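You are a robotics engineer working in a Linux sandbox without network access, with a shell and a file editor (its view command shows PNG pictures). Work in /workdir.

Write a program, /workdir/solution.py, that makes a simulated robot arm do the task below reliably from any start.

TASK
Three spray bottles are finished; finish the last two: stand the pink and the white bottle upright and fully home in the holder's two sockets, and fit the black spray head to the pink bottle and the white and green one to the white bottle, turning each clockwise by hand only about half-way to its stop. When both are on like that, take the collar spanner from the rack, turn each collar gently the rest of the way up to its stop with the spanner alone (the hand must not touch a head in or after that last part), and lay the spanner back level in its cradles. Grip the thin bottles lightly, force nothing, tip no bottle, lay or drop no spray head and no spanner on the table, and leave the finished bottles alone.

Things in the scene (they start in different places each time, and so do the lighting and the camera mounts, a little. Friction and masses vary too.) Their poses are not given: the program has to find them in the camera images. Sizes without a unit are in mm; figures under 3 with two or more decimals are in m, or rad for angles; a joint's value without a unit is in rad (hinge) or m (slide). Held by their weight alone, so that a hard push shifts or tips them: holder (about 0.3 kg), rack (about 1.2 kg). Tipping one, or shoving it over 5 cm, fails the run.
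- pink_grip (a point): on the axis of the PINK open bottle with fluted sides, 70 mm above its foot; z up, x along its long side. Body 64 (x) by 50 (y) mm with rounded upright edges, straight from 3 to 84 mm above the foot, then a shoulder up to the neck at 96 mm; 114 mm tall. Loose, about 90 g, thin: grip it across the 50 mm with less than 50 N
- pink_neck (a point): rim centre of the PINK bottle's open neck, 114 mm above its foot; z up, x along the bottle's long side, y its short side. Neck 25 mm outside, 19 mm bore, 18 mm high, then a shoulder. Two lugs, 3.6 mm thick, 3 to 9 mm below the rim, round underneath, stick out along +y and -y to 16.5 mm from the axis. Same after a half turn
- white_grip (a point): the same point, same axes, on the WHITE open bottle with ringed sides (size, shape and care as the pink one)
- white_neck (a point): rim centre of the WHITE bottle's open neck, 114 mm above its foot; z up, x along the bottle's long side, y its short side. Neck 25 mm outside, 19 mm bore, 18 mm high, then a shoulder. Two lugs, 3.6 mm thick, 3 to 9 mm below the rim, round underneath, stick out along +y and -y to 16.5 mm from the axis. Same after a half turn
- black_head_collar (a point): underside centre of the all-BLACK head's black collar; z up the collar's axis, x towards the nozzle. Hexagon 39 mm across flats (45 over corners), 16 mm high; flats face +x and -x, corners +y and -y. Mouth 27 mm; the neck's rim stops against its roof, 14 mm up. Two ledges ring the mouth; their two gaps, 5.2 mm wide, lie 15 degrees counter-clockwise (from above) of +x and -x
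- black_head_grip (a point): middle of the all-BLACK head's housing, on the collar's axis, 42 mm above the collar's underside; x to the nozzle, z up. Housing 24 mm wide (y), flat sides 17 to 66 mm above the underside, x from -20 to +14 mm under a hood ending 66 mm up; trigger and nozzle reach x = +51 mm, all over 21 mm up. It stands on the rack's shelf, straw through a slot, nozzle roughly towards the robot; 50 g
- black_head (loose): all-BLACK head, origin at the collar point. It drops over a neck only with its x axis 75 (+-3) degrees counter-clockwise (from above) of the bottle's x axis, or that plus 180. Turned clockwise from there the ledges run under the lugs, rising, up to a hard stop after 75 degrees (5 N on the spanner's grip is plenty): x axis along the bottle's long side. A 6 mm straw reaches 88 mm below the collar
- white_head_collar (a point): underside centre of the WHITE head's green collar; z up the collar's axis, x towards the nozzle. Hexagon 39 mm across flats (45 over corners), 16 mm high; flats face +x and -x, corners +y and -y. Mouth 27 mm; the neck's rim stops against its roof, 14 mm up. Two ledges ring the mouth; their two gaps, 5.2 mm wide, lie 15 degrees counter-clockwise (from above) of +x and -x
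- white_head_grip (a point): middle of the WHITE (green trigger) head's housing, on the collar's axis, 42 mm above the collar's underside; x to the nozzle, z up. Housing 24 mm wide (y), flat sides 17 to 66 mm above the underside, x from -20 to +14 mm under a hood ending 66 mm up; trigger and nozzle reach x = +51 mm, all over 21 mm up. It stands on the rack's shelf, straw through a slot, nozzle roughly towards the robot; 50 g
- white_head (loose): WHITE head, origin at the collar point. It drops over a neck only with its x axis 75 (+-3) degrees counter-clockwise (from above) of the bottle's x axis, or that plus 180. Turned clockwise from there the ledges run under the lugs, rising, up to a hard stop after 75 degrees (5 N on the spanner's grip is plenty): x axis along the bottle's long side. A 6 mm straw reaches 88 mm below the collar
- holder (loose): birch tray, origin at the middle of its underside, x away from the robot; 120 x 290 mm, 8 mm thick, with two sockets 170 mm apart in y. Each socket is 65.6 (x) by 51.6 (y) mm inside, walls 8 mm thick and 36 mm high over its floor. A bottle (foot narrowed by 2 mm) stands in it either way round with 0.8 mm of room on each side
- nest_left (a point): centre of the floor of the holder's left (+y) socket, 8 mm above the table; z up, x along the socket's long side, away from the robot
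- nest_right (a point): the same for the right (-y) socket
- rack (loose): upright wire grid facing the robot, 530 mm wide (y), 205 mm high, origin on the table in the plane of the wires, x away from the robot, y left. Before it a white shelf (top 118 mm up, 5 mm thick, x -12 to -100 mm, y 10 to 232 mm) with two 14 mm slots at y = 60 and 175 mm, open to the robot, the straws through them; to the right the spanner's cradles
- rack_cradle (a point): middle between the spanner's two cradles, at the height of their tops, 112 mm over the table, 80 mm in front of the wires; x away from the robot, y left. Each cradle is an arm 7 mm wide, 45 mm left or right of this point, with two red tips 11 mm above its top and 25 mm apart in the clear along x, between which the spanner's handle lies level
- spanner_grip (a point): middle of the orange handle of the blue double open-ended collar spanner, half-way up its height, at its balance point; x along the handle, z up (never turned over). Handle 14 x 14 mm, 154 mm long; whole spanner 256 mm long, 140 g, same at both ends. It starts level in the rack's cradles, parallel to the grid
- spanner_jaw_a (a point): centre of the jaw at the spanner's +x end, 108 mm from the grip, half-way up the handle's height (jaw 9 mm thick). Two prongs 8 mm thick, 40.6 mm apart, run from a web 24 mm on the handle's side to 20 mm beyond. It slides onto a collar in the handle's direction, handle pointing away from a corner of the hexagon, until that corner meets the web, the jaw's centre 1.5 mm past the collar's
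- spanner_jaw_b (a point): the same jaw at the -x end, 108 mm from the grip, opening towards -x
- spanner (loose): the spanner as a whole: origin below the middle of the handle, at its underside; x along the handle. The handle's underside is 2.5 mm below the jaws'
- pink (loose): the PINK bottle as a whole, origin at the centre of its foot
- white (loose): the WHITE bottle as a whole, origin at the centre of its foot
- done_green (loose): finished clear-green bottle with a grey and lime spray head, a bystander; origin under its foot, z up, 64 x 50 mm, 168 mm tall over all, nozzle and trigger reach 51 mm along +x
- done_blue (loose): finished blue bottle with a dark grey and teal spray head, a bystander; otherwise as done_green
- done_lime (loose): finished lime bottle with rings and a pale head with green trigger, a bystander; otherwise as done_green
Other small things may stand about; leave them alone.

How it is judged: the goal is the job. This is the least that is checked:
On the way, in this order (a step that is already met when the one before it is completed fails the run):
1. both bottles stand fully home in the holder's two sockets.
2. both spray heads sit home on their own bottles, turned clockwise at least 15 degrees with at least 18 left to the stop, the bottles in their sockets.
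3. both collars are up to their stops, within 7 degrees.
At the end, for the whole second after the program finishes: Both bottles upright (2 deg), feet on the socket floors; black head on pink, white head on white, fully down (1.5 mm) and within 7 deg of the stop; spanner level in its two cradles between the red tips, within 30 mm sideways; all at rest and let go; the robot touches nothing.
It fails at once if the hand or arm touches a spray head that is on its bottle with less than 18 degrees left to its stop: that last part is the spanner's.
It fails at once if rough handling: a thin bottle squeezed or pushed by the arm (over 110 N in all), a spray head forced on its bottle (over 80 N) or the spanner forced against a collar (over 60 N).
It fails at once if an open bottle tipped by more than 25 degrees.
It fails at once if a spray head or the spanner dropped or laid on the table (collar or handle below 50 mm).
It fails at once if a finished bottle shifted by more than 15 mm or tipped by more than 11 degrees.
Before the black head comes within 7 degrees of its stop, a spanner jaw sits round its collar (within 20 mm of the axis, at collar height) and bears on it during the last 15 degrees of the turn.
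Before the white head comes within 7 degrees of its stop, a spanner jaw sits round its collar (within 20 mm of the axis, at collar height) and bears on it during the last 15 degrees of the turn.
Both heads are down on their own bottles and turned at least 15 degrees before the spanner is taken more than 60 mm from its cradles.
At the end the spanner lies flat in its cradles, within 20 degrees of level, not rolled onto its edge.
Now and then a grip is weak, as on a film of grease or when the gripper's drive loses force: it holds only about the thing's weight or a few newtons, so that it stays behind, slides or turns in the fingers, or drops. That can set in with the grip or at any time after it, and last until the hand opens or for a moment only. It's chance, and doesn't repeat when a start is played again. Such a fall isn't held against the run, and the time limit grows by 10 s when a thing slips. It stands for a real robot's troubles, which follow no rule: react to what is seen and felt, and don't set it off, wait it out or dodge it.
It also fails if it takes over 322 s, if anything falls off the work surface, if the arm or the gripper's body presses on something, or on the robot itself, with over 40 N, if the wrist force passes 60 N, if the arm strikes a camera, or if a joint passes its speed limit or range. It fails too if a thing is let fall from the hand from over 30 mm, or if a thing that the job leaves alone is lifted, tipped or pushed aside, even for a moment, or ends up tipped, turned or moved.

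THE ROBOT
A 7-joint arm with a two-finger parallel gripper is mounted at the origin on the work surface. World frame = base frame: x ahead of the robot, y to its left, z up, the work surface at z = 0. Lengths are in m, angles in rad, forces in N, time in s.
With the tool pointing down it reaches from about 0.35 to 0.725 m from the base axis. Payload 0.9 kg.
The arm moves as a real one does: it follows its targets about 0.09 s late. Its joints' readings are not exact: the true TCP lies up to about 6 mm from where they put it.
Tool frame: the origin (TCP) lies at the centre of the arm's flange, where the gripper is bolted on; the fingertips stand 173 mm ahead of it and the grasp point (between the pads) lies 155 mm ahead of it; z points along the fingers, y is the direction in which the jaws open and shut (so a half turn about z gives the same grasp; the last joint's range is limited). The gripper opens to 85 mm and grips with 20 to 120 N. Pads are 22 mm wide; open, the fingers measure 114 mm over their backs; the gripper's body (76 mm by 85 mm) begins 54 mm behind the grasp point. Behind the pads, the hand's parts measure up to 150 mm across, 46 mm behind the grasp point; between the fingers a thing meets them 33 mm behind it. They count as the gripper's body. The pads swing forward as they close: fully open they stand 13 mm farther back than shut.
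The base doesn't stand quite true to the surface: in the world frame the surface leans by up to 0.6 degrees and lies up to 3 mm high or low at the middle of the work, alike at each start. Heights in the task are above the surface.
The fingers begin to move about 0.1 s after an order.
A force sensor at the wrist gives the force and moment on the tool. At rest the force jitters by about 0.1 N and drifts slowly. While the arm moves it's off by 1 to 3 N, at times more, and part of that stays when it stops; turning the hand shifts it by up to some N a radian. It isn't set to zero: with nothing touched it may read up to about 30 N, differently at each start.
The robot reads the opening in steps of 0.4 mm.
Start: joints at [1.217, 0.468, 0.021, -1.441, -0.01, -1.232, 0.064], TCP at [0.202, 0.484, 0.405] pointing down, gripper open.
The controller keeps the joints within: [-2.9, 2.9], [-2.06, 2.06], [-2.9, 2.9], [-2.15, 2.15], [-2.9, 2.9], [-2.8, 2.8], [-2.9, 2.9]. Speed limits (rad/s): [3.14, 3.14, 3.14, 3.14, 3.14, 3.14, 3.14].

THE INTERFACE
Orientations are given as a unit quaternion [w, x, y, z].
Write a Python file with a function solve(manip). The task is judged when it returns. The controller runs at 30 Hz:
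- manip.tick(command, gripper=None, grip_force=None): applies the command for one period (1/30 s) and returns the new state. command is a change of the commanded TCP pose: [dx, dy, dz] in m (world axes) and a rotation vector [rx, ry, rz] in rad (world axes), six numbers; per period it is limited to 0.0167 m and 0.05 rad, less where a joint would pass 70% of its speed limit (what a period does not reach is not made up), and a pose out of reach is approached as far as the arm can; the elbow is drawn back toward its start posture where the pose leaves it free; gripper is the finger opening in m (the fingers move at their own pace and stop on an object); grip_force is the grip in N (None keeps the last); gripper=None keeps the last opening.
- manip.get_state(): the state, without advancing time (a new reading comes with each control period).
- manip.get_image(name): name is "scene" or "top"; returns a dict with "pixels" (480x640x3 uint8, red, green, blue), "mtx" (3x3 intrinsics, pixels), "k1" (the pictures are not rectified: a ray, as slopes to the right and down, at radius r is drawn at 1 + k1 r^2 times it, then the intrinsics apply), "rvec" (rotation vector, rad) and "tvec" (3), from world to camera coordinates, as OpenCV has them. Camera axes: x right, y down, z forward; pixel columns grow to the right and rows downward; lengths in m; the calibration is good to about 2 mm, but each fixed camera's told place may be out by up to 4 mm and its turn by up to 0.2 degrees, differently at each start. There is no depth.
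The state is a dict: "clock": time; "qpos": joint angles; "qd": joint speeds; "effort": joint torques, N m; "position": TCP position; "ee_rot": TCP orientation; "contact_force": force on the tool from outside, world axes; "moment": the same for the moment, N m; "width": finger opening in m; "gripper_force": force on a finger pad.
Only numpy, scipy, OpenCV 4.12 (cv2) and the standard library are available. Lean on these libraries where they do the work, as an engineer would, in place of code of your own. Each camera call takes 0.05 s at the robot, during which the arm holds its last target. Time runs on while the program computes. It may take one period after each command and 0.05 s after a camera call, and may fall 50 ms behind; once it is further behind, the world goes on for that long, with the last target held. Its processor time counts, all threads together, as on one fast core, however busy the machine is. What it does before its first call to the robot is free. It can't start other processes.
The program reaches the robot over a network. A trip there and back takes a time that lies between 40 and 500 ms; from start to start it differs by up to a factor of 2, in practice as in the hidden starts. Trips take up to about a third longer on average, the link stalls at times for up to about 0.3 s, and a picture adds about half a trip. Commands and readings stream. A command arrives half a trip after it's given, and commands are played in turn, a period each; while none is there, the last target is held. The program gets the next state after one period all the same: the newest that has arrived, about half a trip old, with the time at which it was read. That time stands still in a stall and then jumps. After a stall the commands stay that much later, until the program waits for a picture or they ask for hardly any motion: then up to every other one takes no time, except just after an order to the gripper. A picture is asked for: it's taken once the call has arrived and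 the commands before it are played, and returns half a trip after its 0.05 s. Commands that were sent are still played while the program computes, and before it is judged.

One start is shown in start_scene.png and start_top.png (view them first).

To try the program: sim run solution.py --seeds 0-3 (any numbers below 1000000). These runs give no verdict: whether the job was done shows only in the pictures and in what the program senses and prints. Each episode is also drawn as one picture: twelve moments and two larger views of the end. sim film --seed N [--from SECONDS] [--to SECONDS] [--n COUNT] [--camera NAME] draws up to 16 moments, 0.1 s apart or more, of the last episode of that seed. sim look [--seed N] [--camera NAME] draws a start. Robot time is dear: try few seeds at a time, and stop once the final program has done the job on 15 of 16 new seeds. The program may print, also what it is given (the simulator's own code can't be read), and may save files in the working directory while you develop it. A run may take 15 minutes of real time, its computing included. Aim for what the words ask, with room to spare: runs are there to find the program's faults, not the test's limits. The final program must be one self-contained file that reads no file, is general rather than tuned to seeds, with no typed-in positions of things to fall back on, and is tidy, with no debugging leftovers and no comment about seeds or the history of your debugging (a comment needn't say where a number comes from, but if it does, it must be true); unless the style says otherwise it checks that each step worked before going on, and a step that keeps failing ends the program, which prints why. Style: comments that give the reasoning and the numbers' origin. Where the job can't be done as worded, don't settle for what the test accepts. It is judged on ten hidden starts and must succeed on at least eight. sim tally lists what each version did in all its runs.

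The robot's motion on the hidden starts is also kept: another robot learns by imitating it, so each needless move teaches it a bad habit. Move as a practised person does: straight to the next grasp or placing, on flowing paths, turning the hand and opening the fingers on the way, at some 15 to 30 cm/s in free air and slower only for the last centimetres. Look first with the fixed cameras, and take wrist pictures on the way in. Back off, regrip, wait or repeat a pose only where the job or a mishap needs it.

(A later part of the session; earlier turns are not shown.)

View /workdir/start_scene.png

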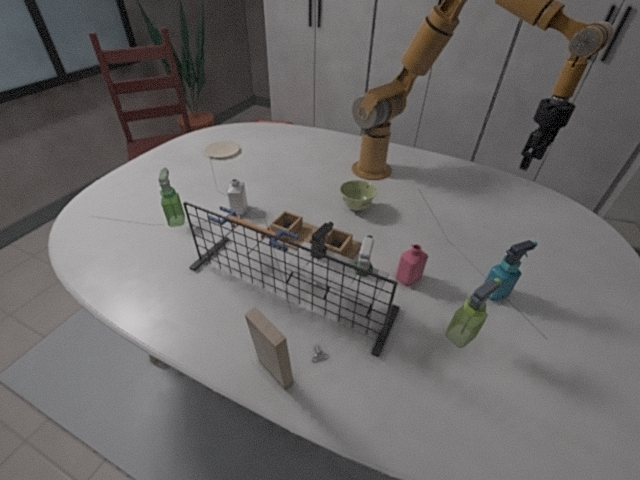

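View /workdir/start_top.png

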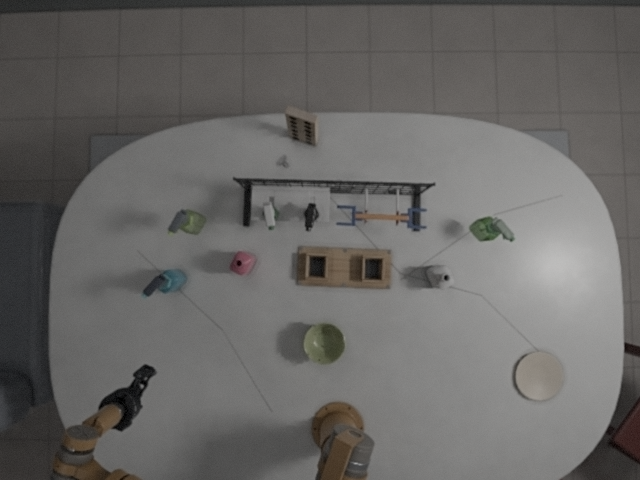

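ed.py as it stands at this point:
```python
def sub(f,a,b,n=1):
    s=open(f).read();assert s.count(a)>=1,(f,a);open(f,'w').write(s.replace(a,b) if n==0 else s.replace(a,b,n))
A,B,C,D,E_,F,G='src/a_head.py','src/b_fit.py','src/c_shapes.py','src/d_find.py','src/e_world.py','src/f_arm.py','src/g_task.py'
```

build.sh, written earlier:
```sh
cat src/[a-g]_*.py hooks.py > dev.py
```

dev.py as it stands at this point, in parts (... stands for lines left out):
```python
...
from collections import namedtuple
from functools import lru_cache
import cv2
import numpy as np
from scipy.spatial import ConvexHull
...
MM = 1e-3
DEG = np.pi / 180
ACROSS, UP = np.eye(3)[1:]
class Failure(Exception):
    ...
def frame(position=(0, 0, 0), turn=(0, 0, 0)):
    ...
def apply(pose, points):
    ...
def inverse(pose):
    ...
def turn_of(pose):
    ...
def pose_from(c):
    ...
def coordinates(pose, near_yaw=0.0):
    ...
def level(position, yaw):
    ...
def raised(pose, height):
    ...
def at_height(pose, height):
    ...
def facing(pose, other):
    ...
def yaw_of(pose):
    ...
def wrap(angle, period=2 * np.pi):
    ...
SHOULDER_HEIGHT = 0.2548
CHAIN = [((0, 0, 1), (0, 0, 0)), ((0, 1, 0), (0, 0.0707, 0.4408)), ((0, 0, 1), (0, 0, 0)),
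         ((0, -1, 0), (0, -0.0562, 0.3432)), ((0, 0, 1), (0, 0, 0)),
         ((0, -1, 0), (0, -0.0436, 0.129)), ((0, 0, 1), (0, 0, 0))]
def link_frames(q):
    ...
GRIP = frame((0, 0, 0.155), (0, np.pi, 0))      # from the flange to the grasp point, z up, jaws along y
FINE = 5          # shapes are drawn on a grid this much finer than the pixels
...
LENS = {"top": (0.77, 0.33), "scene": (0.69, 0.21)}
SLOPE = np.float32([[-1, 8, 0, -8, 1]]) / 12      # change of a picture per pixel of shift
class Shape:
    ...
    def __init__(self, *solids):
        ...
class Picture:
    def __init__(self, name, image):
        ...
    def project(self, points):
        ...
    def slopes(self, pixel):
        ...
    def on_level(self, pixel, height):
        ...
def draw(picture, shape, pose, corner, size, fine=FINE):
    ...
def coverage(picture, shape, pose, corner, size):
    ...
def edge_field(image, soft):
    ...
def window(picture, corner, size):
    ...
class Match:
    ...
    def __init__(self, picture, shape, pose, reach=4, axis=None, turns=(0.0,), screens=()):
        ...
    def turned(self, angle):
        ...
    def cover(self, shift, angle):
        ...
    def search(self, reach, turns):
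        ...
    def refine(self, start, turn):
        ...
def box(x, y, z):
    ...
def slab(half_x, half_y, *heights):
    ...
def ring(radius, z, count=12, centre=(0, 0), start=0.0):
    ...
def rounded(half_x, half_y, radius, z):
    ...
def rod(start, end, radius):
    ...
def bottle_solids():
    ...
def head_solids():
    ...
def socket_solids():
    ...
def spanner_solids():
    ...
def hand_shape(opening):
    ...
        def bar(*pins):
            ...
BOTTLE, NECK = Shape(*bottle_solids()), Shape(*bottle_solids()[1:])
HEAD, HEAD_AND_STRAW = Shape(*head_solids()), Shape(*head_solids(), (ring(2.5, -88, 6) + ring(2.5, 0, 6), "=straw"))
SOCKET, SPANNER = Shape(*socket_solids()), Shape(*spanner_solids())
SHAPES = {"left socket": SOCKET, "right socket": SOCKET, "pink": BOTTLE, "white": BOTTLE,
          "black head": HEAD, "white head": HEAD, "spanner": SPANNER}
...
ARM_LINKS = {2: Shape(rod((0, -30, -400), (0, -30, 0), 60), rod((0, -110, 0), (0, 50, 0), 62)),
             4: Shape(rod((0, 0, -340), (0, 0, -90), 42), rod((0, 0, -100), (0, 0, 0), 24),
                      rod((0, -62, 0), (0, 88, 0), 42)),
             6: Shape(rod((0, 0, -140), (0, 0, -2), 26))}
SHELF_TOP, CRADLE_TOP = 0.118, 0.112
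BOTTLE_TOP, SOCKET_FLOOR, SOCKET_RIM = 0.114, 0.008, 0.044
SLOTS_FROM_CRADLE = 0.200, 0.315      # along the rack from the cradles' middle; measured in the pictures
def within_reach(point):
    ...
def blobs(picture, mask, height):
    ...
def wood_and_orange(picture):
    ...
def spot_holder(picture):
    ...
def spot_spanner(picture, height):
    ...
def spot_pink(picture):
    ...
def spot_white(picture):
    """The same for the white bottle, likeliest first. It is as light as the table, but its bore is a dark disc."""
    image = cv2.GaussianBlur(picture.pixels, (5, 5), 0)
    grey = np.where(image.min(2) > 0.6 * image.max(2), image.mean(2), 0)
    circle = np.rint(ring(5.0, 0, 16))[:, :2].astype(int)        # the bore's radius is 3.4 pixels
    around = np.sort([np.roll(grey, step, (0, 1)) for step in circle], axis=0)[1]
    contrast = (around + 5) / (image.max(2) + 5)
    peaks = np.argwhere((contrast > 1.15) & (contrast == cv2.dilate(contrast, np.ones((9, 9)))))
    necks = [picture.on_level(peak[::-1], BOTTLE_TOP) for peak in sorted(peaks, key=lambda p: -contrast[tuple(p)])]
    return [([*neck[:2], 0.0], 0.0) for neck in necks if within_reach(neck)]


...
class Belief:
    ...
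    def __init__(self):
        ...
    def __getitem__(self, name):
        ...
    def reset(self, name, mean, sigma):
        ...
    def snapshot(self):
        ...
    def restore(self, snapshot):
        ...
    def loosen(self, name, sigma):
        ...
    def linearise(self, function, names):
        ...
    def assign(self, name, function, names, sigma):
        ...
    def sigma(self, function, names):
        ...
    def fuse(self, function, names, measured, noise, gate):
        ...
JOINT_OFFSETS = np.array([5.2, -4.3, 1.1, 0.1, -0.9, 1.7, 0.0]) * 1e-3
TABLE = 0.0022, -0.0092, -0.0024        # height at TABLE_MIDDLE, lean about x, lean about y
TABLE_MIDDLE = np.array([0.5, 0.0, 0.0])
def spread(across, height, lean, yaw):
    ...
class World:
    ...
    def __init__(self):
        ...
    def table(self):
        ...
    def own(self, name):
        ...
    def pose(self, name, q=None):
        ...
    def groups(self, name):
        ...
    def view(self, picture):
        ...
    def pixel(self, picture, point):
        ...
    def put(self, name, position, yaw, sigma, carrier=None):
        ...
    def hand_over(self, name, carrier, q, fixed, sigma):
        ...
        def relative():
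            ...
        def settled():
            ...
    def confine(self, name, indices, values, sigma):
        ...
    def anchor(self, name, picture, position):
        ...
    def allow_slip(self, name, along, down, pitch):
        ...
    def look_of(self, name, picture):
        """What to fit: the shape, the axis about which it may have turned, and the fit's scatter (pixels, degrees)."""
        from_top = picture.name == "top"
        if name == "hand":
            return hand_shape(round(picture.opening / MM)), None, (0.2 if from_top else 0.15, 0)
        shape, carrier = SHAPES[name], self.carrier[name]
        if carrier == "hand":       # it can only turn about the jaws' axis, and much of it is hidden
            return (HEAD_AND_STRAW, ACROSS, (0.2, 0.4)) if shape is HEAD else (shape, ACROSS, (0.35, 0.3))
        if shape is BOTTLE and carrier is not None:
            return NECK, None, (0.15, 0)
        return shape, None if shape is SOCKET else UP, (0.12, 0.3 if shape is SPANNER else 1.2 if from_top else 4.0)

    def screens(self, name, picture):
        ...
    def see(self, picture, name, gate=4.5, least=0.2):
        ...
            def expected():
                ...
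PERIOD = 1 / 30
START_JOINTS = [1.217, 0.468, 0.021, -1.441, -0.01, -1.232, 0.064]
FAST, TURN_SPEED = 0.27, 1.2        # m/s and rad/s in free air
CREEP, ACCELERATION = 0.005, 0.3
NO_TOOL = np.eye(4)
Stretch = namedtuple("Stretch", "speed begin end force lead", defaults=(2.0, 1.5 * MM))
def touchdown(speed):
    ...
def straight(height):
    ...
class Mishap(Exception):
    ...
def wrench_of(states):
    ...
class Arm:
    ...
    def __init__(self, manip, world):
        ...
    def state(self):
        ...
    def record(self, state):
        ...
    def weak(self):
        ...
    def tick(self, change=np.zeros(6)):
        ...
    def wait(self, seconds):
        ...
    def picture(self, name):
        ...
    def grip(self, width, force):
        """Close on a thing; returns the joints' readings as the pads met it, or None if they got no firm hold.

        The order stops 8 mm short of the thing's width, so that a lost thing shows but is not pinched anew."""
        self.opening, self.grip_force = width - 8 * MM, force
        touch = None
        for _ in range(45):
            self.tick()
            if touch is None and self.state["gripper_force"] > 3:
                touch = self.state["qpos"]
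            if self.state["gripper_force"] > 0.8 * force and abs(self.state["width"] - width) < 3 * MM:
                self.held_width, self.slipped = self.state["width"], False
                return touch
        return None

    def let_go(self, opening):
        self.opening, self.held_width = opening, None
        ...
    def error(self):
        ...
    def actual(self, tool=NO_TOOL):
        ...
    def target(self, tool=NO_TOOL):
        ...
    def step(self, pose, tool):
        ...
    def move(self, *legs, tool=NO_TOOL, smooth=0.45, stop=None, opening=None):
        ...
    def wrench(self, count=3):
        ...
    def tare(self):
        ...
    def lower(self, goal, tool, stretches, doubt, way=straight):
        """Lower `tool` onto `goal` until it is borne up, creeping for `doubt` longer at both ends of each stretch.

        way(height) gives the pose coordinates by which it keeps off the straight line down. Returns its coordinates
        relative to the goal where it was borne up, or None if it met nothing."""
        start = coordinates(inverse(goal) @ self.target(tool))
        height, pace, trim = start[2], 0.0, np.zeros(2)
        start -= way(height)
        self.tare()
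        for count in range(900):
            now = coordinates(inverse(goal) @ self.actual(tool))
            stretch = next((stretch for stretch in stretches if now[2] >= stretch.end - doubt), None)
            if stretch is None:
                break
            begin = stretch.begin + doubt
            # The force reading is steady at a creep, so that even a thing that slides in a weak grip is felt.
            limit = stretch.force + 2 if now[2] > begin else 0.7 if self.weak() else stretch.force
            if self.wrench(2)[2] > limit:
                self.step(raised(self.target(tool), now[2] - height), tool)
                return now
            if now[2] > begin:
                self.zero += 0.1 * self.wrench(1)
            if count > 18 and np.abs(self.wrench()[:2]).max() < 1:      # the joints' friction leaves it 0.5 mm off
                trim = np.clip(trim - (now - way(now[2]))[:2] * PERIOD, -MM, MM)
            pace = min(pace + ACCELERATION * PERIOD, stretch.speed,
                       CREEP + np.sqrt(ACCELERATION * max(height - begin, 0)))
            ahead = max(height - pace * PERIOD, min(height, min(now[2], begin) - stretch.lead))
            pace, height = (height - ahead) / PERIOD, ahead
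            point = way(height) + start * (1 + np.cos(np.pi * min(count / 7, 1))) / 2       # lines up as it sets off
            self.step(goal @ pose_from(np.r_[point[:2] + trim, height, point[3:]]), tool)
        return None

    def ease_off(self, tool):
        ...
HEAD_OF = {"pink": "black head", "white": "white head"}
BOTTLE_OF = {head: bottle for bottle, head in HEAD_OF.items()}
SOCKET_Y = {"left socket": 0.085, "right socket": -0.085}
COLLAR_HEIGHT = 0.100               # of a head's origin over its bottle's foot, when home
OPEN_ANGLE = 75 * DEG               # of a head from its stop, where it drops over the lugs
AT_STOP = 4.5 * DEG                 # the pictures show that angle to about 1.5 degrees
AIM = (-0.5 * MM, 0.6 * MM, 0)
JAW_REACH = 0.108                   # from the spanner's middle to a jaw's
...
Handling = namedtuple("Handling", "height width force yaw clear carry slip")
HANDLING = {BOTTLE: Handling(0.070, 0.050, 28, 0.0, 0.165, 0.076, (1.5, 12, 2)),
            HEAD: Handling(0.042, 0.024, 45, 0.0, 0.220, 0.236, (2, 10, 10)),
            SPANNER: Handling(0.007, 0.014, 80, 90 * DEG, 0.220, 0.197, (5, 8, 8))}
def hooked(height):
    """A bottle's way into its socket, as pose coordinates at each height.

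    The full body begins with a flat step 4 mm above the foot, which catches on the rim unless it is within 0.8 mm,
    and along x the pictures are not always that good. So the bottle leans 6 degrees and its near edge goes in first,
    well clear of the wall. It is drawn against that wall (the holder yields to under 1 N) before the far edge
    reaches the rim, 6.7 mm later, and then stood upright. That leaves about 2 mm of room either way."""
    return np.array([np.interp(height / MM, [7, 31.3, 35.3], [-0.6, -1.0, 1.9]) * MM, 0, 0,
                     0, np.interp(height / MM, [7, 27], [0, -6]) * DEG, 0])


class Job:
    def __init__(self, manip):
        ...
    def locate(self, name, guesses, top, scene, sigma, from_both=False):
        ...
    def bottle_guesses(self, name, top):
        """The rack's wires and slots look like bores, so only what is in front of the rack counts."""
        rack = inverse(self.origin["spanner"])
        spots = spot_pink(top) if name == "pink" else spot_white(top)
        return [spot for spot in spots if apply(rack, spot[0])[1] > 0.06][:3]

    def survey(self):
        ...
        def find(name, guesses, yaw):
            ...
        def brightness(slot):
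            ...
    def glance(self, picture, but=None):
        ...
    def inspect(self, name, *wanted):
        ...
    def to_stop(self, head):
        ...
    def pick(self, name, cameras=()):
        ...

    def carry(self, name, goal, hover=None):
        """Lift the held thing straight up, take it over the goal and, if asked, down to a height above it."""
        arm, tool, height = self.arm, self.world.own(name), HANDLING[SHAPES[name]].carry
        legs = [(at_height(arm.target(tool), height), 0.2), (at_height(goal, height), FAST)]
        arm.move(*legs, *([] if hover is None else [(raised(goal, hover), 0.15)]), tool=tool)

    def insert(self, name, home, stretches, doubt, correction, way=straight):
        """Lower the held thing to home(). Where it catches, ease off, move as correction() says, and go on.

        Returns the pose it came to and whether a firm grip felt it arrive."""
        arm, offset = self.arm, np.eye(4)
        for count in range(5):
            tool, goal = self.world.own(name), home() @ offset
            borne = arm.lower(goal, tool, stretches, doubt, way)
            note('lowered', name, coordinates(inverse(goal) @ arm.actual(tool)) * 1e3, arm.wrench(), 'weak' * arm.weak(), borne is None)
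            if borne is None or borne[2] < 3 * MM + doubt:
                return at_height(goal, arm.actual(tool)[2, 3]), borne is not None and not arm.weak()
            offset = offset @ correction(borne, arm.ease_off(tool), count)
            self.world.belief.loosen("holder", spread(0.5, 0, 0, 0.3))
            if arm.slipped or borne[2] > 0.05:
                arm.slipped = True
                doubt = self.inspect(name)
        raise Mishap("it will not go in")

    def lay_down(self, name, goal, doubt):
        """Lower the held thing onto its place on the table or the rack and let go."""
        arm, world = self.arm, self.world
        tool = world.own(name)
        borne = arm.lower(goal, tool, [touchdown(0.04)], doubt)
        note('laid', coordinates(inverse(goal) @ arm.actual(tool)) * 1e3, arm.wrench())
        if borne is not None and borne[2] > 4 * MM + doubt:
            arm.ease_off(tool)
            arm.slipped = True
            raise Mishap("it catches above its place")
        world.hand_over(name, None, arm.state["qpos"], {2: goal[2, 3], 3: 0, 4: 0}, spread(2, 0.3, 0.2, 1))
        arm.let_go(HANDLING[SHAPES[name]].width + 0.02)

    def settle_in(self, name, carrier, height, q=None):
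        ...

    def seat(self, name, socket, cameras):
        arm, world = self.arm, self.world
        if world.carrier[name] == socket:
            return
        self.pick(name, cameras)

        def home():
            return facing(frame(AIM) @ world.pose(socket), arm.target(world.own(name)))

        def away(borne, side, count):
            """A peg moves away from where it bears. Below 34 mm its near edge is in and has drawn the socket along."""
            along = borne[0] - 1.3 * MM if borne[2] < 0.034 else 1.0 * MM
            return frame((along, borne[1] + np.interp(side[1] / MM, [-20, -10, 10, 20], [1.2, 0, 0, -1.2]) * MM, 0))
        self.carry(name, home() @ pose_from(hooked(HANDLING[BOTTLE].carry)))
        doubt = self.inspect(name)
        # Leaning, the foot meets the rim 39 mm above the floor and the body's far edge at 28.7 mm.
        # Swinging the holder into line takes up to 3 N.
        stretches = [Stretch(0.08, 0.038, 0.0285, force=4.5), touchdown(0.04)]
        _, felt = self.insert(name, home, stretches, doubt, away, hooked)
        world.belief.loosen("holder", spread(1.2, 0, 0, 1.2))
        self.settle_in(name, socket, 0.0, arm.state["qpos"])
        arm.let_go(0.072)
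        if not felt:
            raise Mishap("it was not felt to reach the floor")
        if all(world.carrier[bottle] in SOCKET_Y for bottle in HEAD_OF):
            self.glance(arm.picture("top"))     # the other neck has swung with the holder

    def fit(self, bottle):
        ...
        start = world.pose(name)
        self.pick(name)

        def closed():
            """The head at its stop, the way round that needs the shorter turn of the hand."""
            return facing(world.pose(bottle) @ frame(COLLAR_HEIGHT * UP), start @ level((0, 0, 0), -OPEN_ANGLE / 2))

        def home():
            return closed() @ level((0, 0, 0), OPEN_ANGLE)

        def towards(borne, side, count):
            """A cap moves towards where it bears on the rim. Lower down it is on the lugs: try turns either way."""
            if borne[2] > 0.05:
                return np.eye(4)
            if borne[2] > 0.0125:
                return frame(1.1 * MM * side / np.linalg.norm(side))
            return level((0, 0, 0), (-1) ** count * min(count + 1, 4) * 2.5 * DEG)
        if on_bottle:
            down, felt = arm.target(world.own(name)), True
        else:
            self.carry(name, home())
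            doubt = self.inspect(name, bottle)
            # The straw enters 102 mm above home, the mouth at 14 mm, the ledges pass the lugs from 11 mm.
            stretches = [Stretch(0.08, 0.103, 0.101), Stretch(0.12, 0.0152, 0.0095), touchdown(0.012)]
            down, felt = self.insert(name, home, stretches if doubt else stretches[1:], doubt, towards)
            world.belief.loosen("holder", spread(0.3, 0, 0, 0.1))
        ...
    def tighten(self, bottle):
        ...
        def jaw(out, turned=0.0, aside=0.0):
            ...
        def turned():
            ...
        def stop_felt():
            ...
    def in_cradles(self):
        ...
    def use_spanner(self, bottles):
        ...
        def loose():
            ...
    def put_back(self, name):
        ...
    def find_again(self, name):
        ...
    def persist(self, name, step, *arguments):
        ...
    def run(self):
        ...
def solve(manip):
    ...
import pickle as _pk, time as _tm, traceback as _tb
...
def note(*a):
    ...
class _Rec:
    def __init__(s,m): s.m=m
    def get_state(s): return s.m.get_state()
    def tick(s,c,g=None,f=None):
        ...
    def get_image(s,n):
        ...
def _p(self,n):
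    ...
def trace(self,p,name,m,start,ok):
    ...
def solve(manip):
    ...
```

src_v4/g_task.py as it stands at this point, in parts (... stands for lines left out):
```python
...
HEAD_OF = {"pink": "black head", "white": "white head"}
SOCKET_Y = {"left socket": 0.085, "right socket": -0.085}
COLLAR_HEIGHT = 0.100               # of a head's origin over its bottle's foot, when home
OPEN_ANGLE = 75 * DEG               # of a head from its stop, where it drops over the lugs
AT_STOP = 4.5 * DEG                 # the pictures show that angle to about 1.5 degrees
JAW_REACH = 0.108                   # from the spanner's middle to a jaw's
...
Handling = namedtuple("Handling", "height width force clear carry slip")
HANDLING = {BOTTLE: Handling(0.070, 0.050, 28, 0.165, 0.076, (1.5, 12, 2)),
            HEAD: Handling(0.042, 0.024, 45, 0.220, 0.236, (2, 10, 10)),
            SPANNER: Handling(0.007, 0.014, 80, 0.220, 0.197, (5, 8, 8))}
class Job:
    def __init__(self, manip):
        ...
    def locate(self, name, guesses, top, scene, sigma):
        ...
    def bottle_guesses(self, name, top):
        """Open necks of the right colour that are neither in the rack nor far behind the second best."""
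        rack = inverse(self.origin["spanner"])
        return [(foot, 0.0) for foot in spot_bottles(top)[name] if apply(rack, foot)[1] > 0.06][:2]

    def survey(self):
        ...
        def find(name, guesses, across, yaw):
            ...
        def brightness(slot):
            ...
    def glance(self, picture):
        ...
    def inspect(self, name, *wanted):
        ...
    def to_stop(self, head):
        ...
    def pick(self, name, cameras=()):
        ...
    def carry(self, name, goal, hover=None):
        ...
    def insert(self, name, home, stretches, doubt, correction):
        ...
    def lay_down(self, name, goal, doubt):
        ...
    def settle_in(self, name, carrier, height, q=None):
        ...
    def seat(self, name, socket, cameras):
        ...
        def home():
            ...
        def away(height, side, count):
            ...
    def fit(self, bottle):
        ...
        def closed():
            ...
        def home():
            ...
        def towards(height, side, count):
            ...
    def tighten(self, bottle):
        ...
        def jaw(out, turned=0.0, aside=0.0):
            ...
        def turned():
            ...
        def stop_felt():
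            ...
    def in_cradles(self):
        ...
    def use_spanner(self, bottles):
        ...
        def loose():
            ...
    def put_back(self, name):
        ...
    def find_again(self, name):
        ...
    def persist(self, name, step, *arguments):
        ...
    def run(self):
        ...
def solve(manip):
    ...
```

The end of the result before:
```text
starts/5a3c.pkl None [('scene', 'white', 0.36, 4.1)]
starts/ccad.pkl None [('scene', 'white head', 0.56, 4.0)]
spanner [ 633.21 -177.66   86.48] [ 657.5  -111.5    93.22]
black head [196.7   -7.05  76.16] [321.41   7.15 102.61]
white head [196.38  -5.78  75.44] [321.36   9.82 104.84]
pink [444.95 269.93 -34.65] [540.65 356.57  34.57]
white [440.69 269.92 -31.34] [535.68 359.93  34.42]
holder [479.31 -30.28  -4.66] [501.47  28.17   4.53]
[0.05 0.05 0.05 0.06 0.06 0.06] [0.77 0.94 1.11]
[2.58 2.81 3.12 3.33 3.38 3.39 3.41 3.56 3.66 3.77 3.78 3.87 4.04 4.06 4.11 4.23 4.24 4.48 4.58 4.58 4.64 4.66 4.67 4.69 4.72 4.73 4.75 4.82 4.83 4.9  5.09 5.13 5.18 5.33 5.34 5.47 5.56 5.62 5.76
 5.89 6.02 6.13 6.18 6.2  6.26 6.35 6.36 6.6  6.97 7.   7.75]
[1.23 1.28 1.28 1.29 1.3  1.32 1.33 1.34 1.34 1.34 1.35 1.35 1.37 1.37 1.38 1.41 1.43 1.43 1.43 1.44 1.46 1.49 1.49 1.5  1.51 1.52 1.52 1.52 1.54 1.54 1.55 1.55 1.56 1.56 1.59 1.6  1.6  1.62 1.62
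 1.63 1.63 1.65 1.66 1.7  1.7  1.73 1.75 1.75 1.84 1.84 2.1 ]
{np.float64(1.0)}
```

```bash
cd /workdir && export OMP_NUM_THREADS=1 && python3 - <<'E'
from ed import *
sub(D,'contrast > 1.15','contrast > 1.5')
sub(G,'> 0.06][:3]','> 0.06][:2]')
sub(E_,'(0.35, 0.3))','(0.35, 0.3 if shape is SPANNER else 1.5))')
sub(F,'limit = stretch.force + 2 if now[2] > begin','limit = 10.0 if now[2] > begin')
sub(F,'''                return touch
        return None
''','''                return touch
        if abs(self.state["width"] - width) > 3 * MM:
            raise Mishap("the fingers do not close on it as they should")
        return None
''')
sub(F,"or None if they got no firm hold.","or None if their hold is weak.")
s=open(G).read();i=s.index("    def insert(");j=s.index('    def lay_down')
open(G,'w').write(s[:i]+'''    def insert(self, name, home, stretches, doubt, correction, tries, way=straight):
        """Lower the held thing to home(). Where it catches, ease off, move as correction() says, and go on.

        Returns the pose it came to (None if it kept catching) and whether a firm grip felt it arrive."""
        arm, offset = self.arm, np.eye(4)
        for count in range(tries):
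            tool, goal = self.world.own(name), home() @ offset
            borne = arm.lower(goal, tool, stretches, doubt, way)
            note('lowered', name, coordinates(inverse(goal) @ arm.actual(tool)) * 1e3, arm.wrench(), 'weak' * arm.weak(), borne is None)
            if borne is None or borne[2] < 3 * MM + doubt:
                return at_height(goal, arm.actual(tool)[2, 3]), borne is not None and not arm.weak()
            offset = offset @ correction(borne, arm.ease_off(tool), count)
            self.world.belief.loosen("holder", spread(0.5, 0, 0, 0.3))
            if arm.slipped or borne[2] > 0.05:
                arm.slipped = True
                doubt = self.inspect(name)
        return None, False

'''+s[j:])
s=open(G).read();i=s.index("        def home():\n            return facing(frame(AIM)");j=s.index('        world.belief.loosen("holder", spread(1.2')
open(G,'w').write(s[:i]+'''        aim, shifts = np.array(AIM), []

        def home():
            return facing(world.pose(socket), arm.target(world.own(name))) @ frame(aim)

        def away(borne, side, count):
            """A peg moves away from where it bears. Below 34 mm its near edge is in and has drawn the socket along."""
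            shifts.append([np.interp(s / MM, [-20, -10, 10, 20], [1.1, 0, 0, -1.1]) * MM for s in side])
            along = borne[0] - 1.5 * MM if borne[2] < 0.034 else shifts[-1][0]
            return frame((along, borne[1] + shifts[-1][1], 0))
        # Leaning, the foot meets the rim 39 mm above the floor and the body's far edge at 28.7 mm.
        # While the bottle draws the holder along, the walls' friction can reach 7 N.
        stretches = [Stretch(0.08, 0.038, 0.0285, force=9.0), touchdown(0.04)]
        for _ in range(3):
            self.carry(name, home() @ pose_from(hooked(HANDLING[BOTTLE].carry)))
            down, felt = self.insert(name, home, stretches, self.inspect(name), away, 2, hooked)
            if down is not None:
                break
            # Catches shift the holder, so that only the first says how far out the aim was. Uncover it and look anew.
            aim += shifts[-2]
            self.carry(name, frame((0, 2 * SOCKET_Y[socket], 0)) @ home())
            world.belief.loosen("holder", spread(4, 0, 0, 2))
            self.glance(arm.picture("top"))
        else:
            raise Mishap("it will not go into its socket")
'''+s[j:])
sub(G,'self.pick(name, cameras)\n\n        aim','self.pick(name, cameras)\n        aim')
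sub(G,'''doubt, towards)
''','''doubt, towards, 6)
            if down is None:
                raise Mishap("it will not go over the neck")
''')
sub(G,'[7, 31.3, 35.3], [-0.6, -1.0, 1.9]','[7, 31.8, 35.3], [-0.4, -0.7, 1.9]')
E
sh build.sh; sim run dev.py --seeds 12-15
```

```text
seed 12: stopped at 62.75 s: the force at the wrist passed 60 N (62.75 s, 2.2 s of it while the program computed)
  peaks (forces smoothed over 0.04 s; joint_speed as a share of its limit): {'wrist_N': 60.28, 'joint_speed': 0.66}
  printed:
    6.4 gripped white 0.05036 29.08 [ -0.39   0.   -69.17   0.    -1.15   0.  ]
    11.1 lowered white [   2.55    0.09   34.67   -0.19 -105.47   -0.23] [-0.05  0.66  9.92  0.07  0.07 -0.  ]  False
    11.7 caught [-27.69  -5.77   2.94] 13.82
    14.7 lowered white [  -0.13   -0.14   32.1     0.08 -105.9    -0.7 ] [-2.06 -1.9   9.77 -0.33  0.01 -0.02]  False
    15.3 caught [25.28 11.72 -2.7 ] 13.03
    24.4 lowered white [ 1.46  0.45  0.49  0.72 -1.28 -1.91] [ 0.42 -0.18  2.51 -0.09 -0.11 -0.01]  False
    24.4 in left socket [ 2.06  1.05  0.    0.    0.   -1.91]
    29.0 gripped pink 0.04961 30.18 [ -0.19   0.   -70.1    0.    -0.08   0.  ]
    34.2 lowered pink [   1.04    0.23   33.77    0.17 -104.52   -0.03] [-3.27  2.5  12.97  0.38  0.24  0.06]  False
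    34.8 caught [20.76 -8.55 -2.16] 25.46
    37.2 lowered pink [   0.6     0.06   33.64    0.05 -105.02   -0.38] [-2.97  1.66 10.48  0.24  0.22  0.04]  False
    37.9 caught [21.9  -6.44 -2.3 ] 23.12
    43.8 lowered pink [   2.52    0.05   35.66   -0.27 -106.06   -0.11] [-1.16 -0.48  9.85 -0.17  0.41 -0.01]  False
    44.4 caught [-35.21  -6.99   3.76] 13.47
    49.4 lowered pink [ 0.99  0.46  0.91 -0.01  0.06 -0.42] [-0.83  0.2   1.78  0.    0.12  0.02]  False
    49.4 in right socket [ 0.49  1.12  0.    0.    0.   -0.42]
    53.3 gripped white head 0.0235 45.34 [   -0.31     0.     -42.21     0.      -0.41 -3141.59]
    56.4 MISHAP white head: it is not seen in the fingers
    59.1 SLIP white head True 49.79 [-17.73  -0.01  27.28   0.   -29.46   0.  ]
    62.4 laid [  27.16    0.12   28.86    1.08 -274.75   -0.23] [-5.6   0.88 13.21  0.14  0.7   0.03]
    y", line 807, in move
        self.step(pose_from(point), tool)
        ~~~~~~~~~^^^^^^^^^^^^^^^^^^^^^^^^
      File "/workdir/dev.py", line 789, in step
        self.tick(change)
        ~~~~~~~~~^^^^^^^^
      File "/workdir/dev.py", line 721, in tick
        self.record(self.manip.tick(change, self.opening, self.grip_force))
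                    ~~~~~~~~~~~~~~~^^^^^^^^^^^^^^^^^^^^^^^^^^^^^^^^^^^^^^^
      File "/workdir/dev.py", line 1335, in tick
        r=s.m.tick(c,g,f);_L['states'].append((np.array(c),g,r));return r
    Over: ended
    
    log 33 ccad
seed 13: ran (78.01 s, 2.12 s of it while the program computed)
  peaks (forces smoothed over 0.04 s; joint_speed as a share of its limit): {'wrist_N': 15.13, 'joint_speed': 0.51}
  printed:
    5.5 gripped pink 0.05036 28.65 [  0.27   0.   -68.23   0.    -2.28   0.  ]
    13.0 lowered pink [ 0.49  1.09  0.1   1.64 -0.48 -0.89] [ 1.04  0.37  2.79  0.01 -0.2   0.05]  False
    13.0 in left socket [-0.01  1.69  0.    0.    0.   -0.89]
    17.4 gripped white 0.04961 32.41 [ -0.67   0.   -70.37   0.     0.48   0.  ]
    25.0 lowered white [ 0.61 -0.28  0.24 -0.25 -0.56 -0.46] [-0.03  0.55  3.3   0.03 -0.01 -0.01]  False
    25.0 in right socket [ 0.11  0.32  0.    0.    0.   -0.46]
    28.6 gripped white head 0.0235 44.79 [   -0.32     0.     -42.26     0.      -0.58 -3141.59]
    35.7 lowered white head [-0.24  0.65  0.72  1.52 -0.31 -0.35] [-0.23  0.57  3.43  0.11  0.04 -0.  ]  False
    37.3 turned [ 0.29  1.15  9.06  0.13  0.02 -0.21]
    37.3 in white [   -0.5     -0.6    100.       0.       0.   -2410.19]
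    40.3 gripped black head 0.0235 45.92 [    0.09     0.     -40.82     0.       1.81 -3141.59]
    47.2 lowered black head [-0.41  0.67  0.6   1.18 -0.02 -0.47] [-0.54  0.34  3.31  0.06  0.11 -0.  ]  False
    48.9 turned [ 1.21  1.57  6.82  0.16 -0.14 -0.23]
    48.9 in pink [   -0.08    -0.59   100.       0.       0.   -2467.54]
    51.9 gripped spanner 0.01268 78.92 [ 0.12  0.   -7.04  0.   -1.    0.  ]
    55.0 standoff [75.2   0.04 11.96 -0.03 -0.2  -0.82] [36.7, 37.3]
    59.4 stop True 8.032 [ 0.02  0.84 -1.3   0.07  0.17  0.1 ] 
    64.9 standoff [47.65  3.09 12.35  0.02  2.04 23.49] [36.8, -0.1]
    68.5 stop True 4.674 [ 0.59  0.09 -0.41  0.04 -0.1   0.11] 
    74.8 laid [ 0.01  0.21  0.1   0.03  0.48 -0.43] [-0.69  0.31  2.96  0.02  0.11 -0.01]
    76.4 end 0.4204 [-0.2, 1.5] [ 5.22 -4.29  1.02  0.08 -0.91  1.7  -0.02] [ 2.19 -9.29 -2.86]
    done
    log 34 02f7
seed 14: ran (84.33 s, 2.62 s of it while the program computed)
  peaks (forces smoothed over 0.04 s; joint_speed as a share of its limit): {'wrist_N': 13.83, 'joint_speed': 0.51}
  printed:
    5.2 gripped pink 0.04998 29.41 [  0.76   0.   -68.03   0.    -2.64   0.  ]
    12.1 lowered pink [ 0.94  0.18  0.22  0.1  -1.28  0.82] [ 0.47  0.39  2.7   0.04 -0.1  -0.01]  False
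    12.1 in left socket [0.44 0.78 0.   0.   0.   0.82]
    16.4 gripped white 0.05036 29.14 [ -0.72   0.   -70.42   0.     0.28   0.  ]
    23.5 lowered white [ 1.49  0.53  0.42 -1.12 -1.35  1.5 ] [ 0.24 -0.72  3.05 -0.21 -0.09  0.05]  False
    23.5 in right socket [0.99 1.13 0.   0.   0.   1.5 ]
    27.1 gripped white head 0.0235 45.37 [   -0.19     0.     -42.24     0.      -0.34 -3141.59]
    34.3 lowered white head [ 0.01  0.76  0.81  1.48 -0.71 -0.51] [-0.27  0.14  2.94  0.05  0.08  0.  ]  False
    35.9 turned [-0.15  0.27  8.9   0.07 -0.03 -0.03]
    35.9 in white [   -0.67    -0.29   100.       0.       0.   -2445.26]
    38.8 gripped black head 0.0235 44.37 [    0.13     0.     -40.03     0.       2.54 -3141.59]
    42.1 SLIP black head True 13.22 [ 0.93  0.   -0.07 -0.   -0.59 -0.  ]
    50.0 lowered black head [-0.11  0.11  0.31  0.41 -0.48 -0.46] [-0.21  0.26  1.55  0.06  0.04  0.  ] weak False
    51.6 turned [ 0.45 -0.01  0.87 -0.01 -0.09 -0.05]
    51.6 in pink [   -1.27    -0.51   100.       0.       0.   -2475.03]
    51.6 MISHAP black head: it was not felt to go home
    55.6 FOUND black head [ 483.35   77.18  109.68    0.01    0.02 3904.21]
    55.6 in pink [    0.14     0.57   100.       0.       0.   -2492.93]
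    58.5 gripped spanner 0.01268 80.52 [ 0.05  0.   -6.91  0.   -0.85  0.  ]
    61.5 standoff [75.05 -0.01 11.99  0.07  0.05 -0.78] [36.8, 36.9]
    65.5 stop True 6.686 [-0.33  0.09 -0.44  0.01  0.04  0.11] 
    70.7 standoff [46.89  2.8  12.14  0.07  0.08 22.05] [36.7, 1.1]
    74.7 stop True 7.953 [ 0.13  0.26  0.13 -0.02 -0.03  0.1 ] 
    81.0 laid [ 0.05  0.25  0.04  0.02  0.47 -0.49] [-0.55  0.38  3.39  0.06  0.12 -0.  ]
    82.8 end 0.4246 [1.0, 1.3] [ 5.49 -4.36  1.26  0.05 -0.81  1.73 -0.03] [ 2.3  -9.14 -3.  ]
    done
      WEAK at 39.05 18.4 of 44.4
    log 35 15b5
seed 15: ran (96.12 s, 2.78 s of it while the program computed)
  peaks (forces smoothed over 0.04 s; joint_speed as a share of its limit): {'wrist_N': 15.56, 'joint_speed': 0.51}
  printed:
    6.3 gripped pink 0.04961 29.56 [ -0.48   0.   -69.22   0.    -0.82   0.  ]
    9.2 SLIP pink True 29.48 [-0.18 -0.    1.06  0.    0.2   0.  ]
    16.7 lowered pink [-0.35  0.42  1.39  0.43  0.39 -0.63] [ 0.15  0.41  3.24  0.06 -0.02 -0.03]  False
    16.7 in left socket [-0.85  1.02  0.    0.    0.   -0.63]
    21.0 REGRIP 0.04998 4.103
    22.9 gripped white 0.04961 31.35 [  0.36   0.   -69.4    0.    -1.19   0.  ]
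    31.0 lowered white [ 0.91 -0.24  0.01 -0.1  -0.79 -0.59] [ 0.03  0.12  2.71  0.07 -0.   -0.  ]  False
    31.0 in right socket [ 0.41  0.36  0.    0.    0.   -0.59]
    34.9 gripped white head 0.0235 45.74 [   -0.18     0.     -41.95     0.       0.17 -3141.59]
    38.0 SLIP white head True 7.908 [ 0.54  0.    0.92 -0.   -0.05 -0.  ]
    46.9 lowered white head [ 0.02  0.22  0.35  0.66 -0.67 -0.5 ] [-0.18  0.05  1.08 -0.01  0.02  0.  ] weak False
    48.5 turned [ 0.36 -0.5   0.8   0.   -0.04 -0.04]
    48.5 in white [   -1.59    -0.12   100.       0.       0.   -2425.17]
    48.5 MISHAP white head: it was not felt to go home
    52.4 FOUND white head [ 486.19  -65.44  107.14   -0.      0.01 3724.87]
    52.4 in white [   -1.14    -0.29   100.       0.       0.   -2485.55]
    55.9 gripped black head 0.0235 46.33 [   -0.31     0.     -42.3      0.      -0.54 -3141.59]
    63.3 lowered black head [-0.29  0.5   0.56  1.06 -0.08 -0.51] [-0.14  0.04  2.72  0.05  0.03 -0.  ]  False
    65.0 turned [ 1.18 -0.09  7.33  0.11 -0.23 -0.02]
    65.0 in pink [   -0.22    -0.49   100.       0.       0.   -2414.5 ]
    68.2 gripped spanner 0.01268 78.91 [ 0.14  0.   -6.99  0.   -0.87  0.  ]
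    71.6 standoff [75.07 -0.01 12.14  0.01  0.94 -0.45] [37.4, 38.0]
    76.2 stop True 8.081 [ 0.49 -0.15 -0.5   0.02  0.02  0.1 ] 
    81.9 standoff [50.04 10.09 12.48  0.04  2.36 59.68] [37.0, -0.0]
    86.0 stop True 8.054 [ 0.18  0.16  0.74 -0.16 -0.04  0.1 ] 
    92.7 laid [ 0.91  0.07  0.38  0.32 -1.01 -1.72] [ 0.05  0.66  2.4   0.   -0.   -0.  ]
    94.6 end 0.4223 [-0.5, 3.6] [ 5.11 -4.31  0.77  0.26 -1.2   1.87 -0.  ] [ 2.07 -9.37 -2.65]
    done
      WEAK at 35.12 31.9 of 45.7
    log 36 690a
seed 12 drawn, picture: /workdir/pics/film_91_12.png
seed 13 drawn, picture: /workdir/pics/film_91_13.png
seed 14 drawn, picture: /workdir/pics/film_91_14.png
seed 15 drawn, picture: /workdir/pics/film_91_15.png
4 run
```

```bash
cd /workdir && export OMP_NUM_THREADS=1 && python3 show.py t 33 0 55; python3 show.py m 33 55 63; cp pics/p.png pics/p1.png; python3 show.py i 33 55 63
```

View /workdir/pics/p1.png

View /workdir/pics/p.png

```text
1.0 top   left socket 1 q0.66 d0.3 [0.42 0.55] [0.03 0.04]
1.0 top   right socket 1 q0.66 d0.6 [-0.15  0.15] [0.03 0.04]
1.1 top   spanner    1 q0.62 d0.2 [ 0.26 -0.45  0.12] [0.03 0.02 0.02]
1.1 scene spanner    1 q0.40 d1.1 [ 0.    0.23 -0.49] [0.05 0.03 0.06]
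1.2 top   black head 1 q0.83 d0.6 [1.07 1.61 1.73] [0.02 0.03 0.1 ]
1.2 scene black head 1 q0.31 d1.6 [ 0.75  0.48 -1.35] [0.07 0.08 0.28]
1.3 top   white head 1 q0.74 d0.5 [ 0.52  1.25 -0.81] [0.02 0.03 0.13]
1.3 scene white head 1 q0.56 d4.0 [-1.31  0.09  0.79] [0.04 0.04 0.25]
1.4 top   pink       1 q0.45 d0.8 [-0.55  0.07 22.78] [0.04 0.04 0.32]
1.4 top   pink       1 q0.48 d0.7 [-0.27  0.06  4.76] [0.04 0.03 0.28]
1.4 scene pink       1 q0.73 d2.2 [-0.29  0.56 -0.92] [0.03 0.03 0.25]
1.6 top   white      1 q0.30 d0.9 [-0.2   0.11 31.86] [0.04 0.05 0.35]
1.6 top   white      1 q0.30 d0.2 [-0.12  0.05  0.43] [0.04 0.05 0.36]
1.6 scene white      1 q0.32 d1.2 [-1.03 -0.04 -8.33] [0.04 0.03 0.3 ]
1.6 scene white      1 q0.32 d2.9 [-0.82 -0.01 -9.  ] [0.04 0.03 0.28]
1.8 scene hand       1 q0.65 d2.2 [0.38 1.25] [0.02 0.02]
1.8 scene left socket 1 q0.61 d1.2 [-0.2   0.24] [0.03 0.04]
1.8 scene right socket 1 q0.72 d2.3 [0.19 0.48] [0.03 0.04]
1.8 top   hand       1 q0.75 d0.8 [-0.35 -0.16] [0.02 0.02]
6.2 top   hand       1 q0.76 d0.8 [-0.24 -0.07] [0.02 0.02]
6.3 top   left socket 1 q0.64 d0.7 [0.11 0.06] [0.03 0.04]
6.3 top   right socket 1 q0.67 d0.4 [-0.05  0.07] [0.03 0.04]
6.3 scene hand       1 q0.66 d0.2 [-0.04 -0.01] [0.01 0.02]
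6.4 scene left socket 1 q0.63 d0.9 [-0.16  0.04] [0.03 0.04]
6.4 scene right socket 1 q0.72 d2.1 [0.18 0.38] [0.03 0.04]
9.0 scene hand       1 q0.67 d0.8 [-0.11 -0.12] [0.01 0.02]
9.0 scene left socket 1 q0.57 d1.3 [-0.26  0.01] [0.04 0.05]
9.0 scene right socket 1 q0.73 d1.8 [0.17 0.3 ] [0.03 0.03]
9.1 scene white      1 q0.44 d1.3 [-0.2  -0.47  1.27] [0.07 0.07 0.39]
17.1 top   hand       1 q0.74 d1.4 [-0.35  0.11] [0.03 0.02]
17.2 top   left socket 1 q0.66 d0.7 [-0.35  1.05] [0.03 0.03]
17.2 top   right socket 1 q0.67 d0.4 [-0.09  0.46] [0.03 0.04]
19.0 scene hand       1 q0.67 d0.5 [0.07 0.05] [0.01 0.02]
19.1 scene left socket 1 q0.52 d1.0 [-0.2   0.15] [0.05 0.05]
19.1 scene right socket 1 q0.74 d1.1 [0.05 0.24] [0.03 0.04]
19.2 scene white      1 q0.43 d0.4 [ 0.02 -0.17 -0.24] [0.09 0.11 0.49]
28.9 top   hand       1 q0.82 d0.4 [-0.02 -0.12] [0.03 0.04]
29.0 top   right socket 1 q0.59 d2.9 [0.3  3.21] [0.04 0.04]
29.0 top   right socket 0 q0.63 d4.8 [0.3  2.35] [0.03 0.04]
29.0 top   white      1 q0.45 d0.3 [ 0.   -0.08] [0.05 0.04]
31.4 scene hand       1 q0.70 d0.7 [-0.04 -0.12] [0.01 0.02]
31.6 scene right socket 1 q0.60 d2.1 [ 1.43 -2.  ] [0.06 0.06]
31.6 scene right socket 0 q0.63 d4.9 [ 1.17 -1.77] [0.04 0.05]
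31.6 scene white      1 q0.38 d0.1 [0.02 0.02] [0.05 0.05]
31.6 scene pink       1 q0.60 d1.9 [ 0.17 -0.88  0.14] [0.04 0.07 0.3 ]
39.8 top   hand       0 q0.00 d-1.0 [0. 0.] [1. 1.]
39.8 top   right socket 1 q0.60 d1.6 [0.39 3.2 ] [0.03 0.04]
39.8 top   right socket 1 q0.65 d0.9 [0.01 0.81] [0.03 0.04]
39.8 top   white      1 q0.44 d1.3 [-0.3  -0.99] [0.05 0.04]
41.7 scene hand       1 q0.72 d0.4 [-0.01 -0.08] [0.01 0.02]
41.7 scene right socket 1 q0.63 d2.1 [0.11 0.45] [0.04 0.04]
41.7 scene white      1 q0.38 d1.1 [0.27 0.12] [0.05 0.05]
41.8 scene pink       1 q0.64 d2.0 [ 0.03 -0.84  0.52] [0.04 0.06 0.19]
50.4 top   hand       1 q0.89 d1.5 [-0.35  0.06] [0.03 0.02]
50.4 top   pink       0 q0.00 d-1.0 [0. 0.] [1. 1.]
50.4 top   white      1 q0.39 d0.4 [0.02 0.29] [0.05 0.05]
56.2 scene hand       1 q0.56 d0.9 [-0.03  0.18] [0.01 0.02]
56.2 scene pink       1 q0.65 d0.5 [-0.12  0.07] [0.04 0.03]
56.2 scene white      1 q0.41 d0.8 [ 0.15 -0.15] [0.05 0.05]
56.4 scene white head 0 q0.39 d6.7 [-11.85   8.7   -5.14] [0.05 0.09 0.21]
56.4 scene white head 0 q0.39 d4.8 [-11.86   8.72  -5.13] [0.05 0.09 0.21]
58.9 scene hand       1 q0.67 d2.0 [ 0.28 -0.31] [0.01 0.02]
58.9 scene pink       0 q0.00 d-1.0 [0. 0.] [1. 1.]
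58.9 scene white      1 q0.39 d0.3 [0.08 0.01] [0.05 0.05]
59.0 scene white head 1 q0.41 d1.1 [  4.94 -12.24 -19.93] [0.06 0.09 0.19]
59.1 scene white head 1 q0.42 d3.8 [  0.68  -5.38 -10.46] [0.11 0.13 0.3 ]
```

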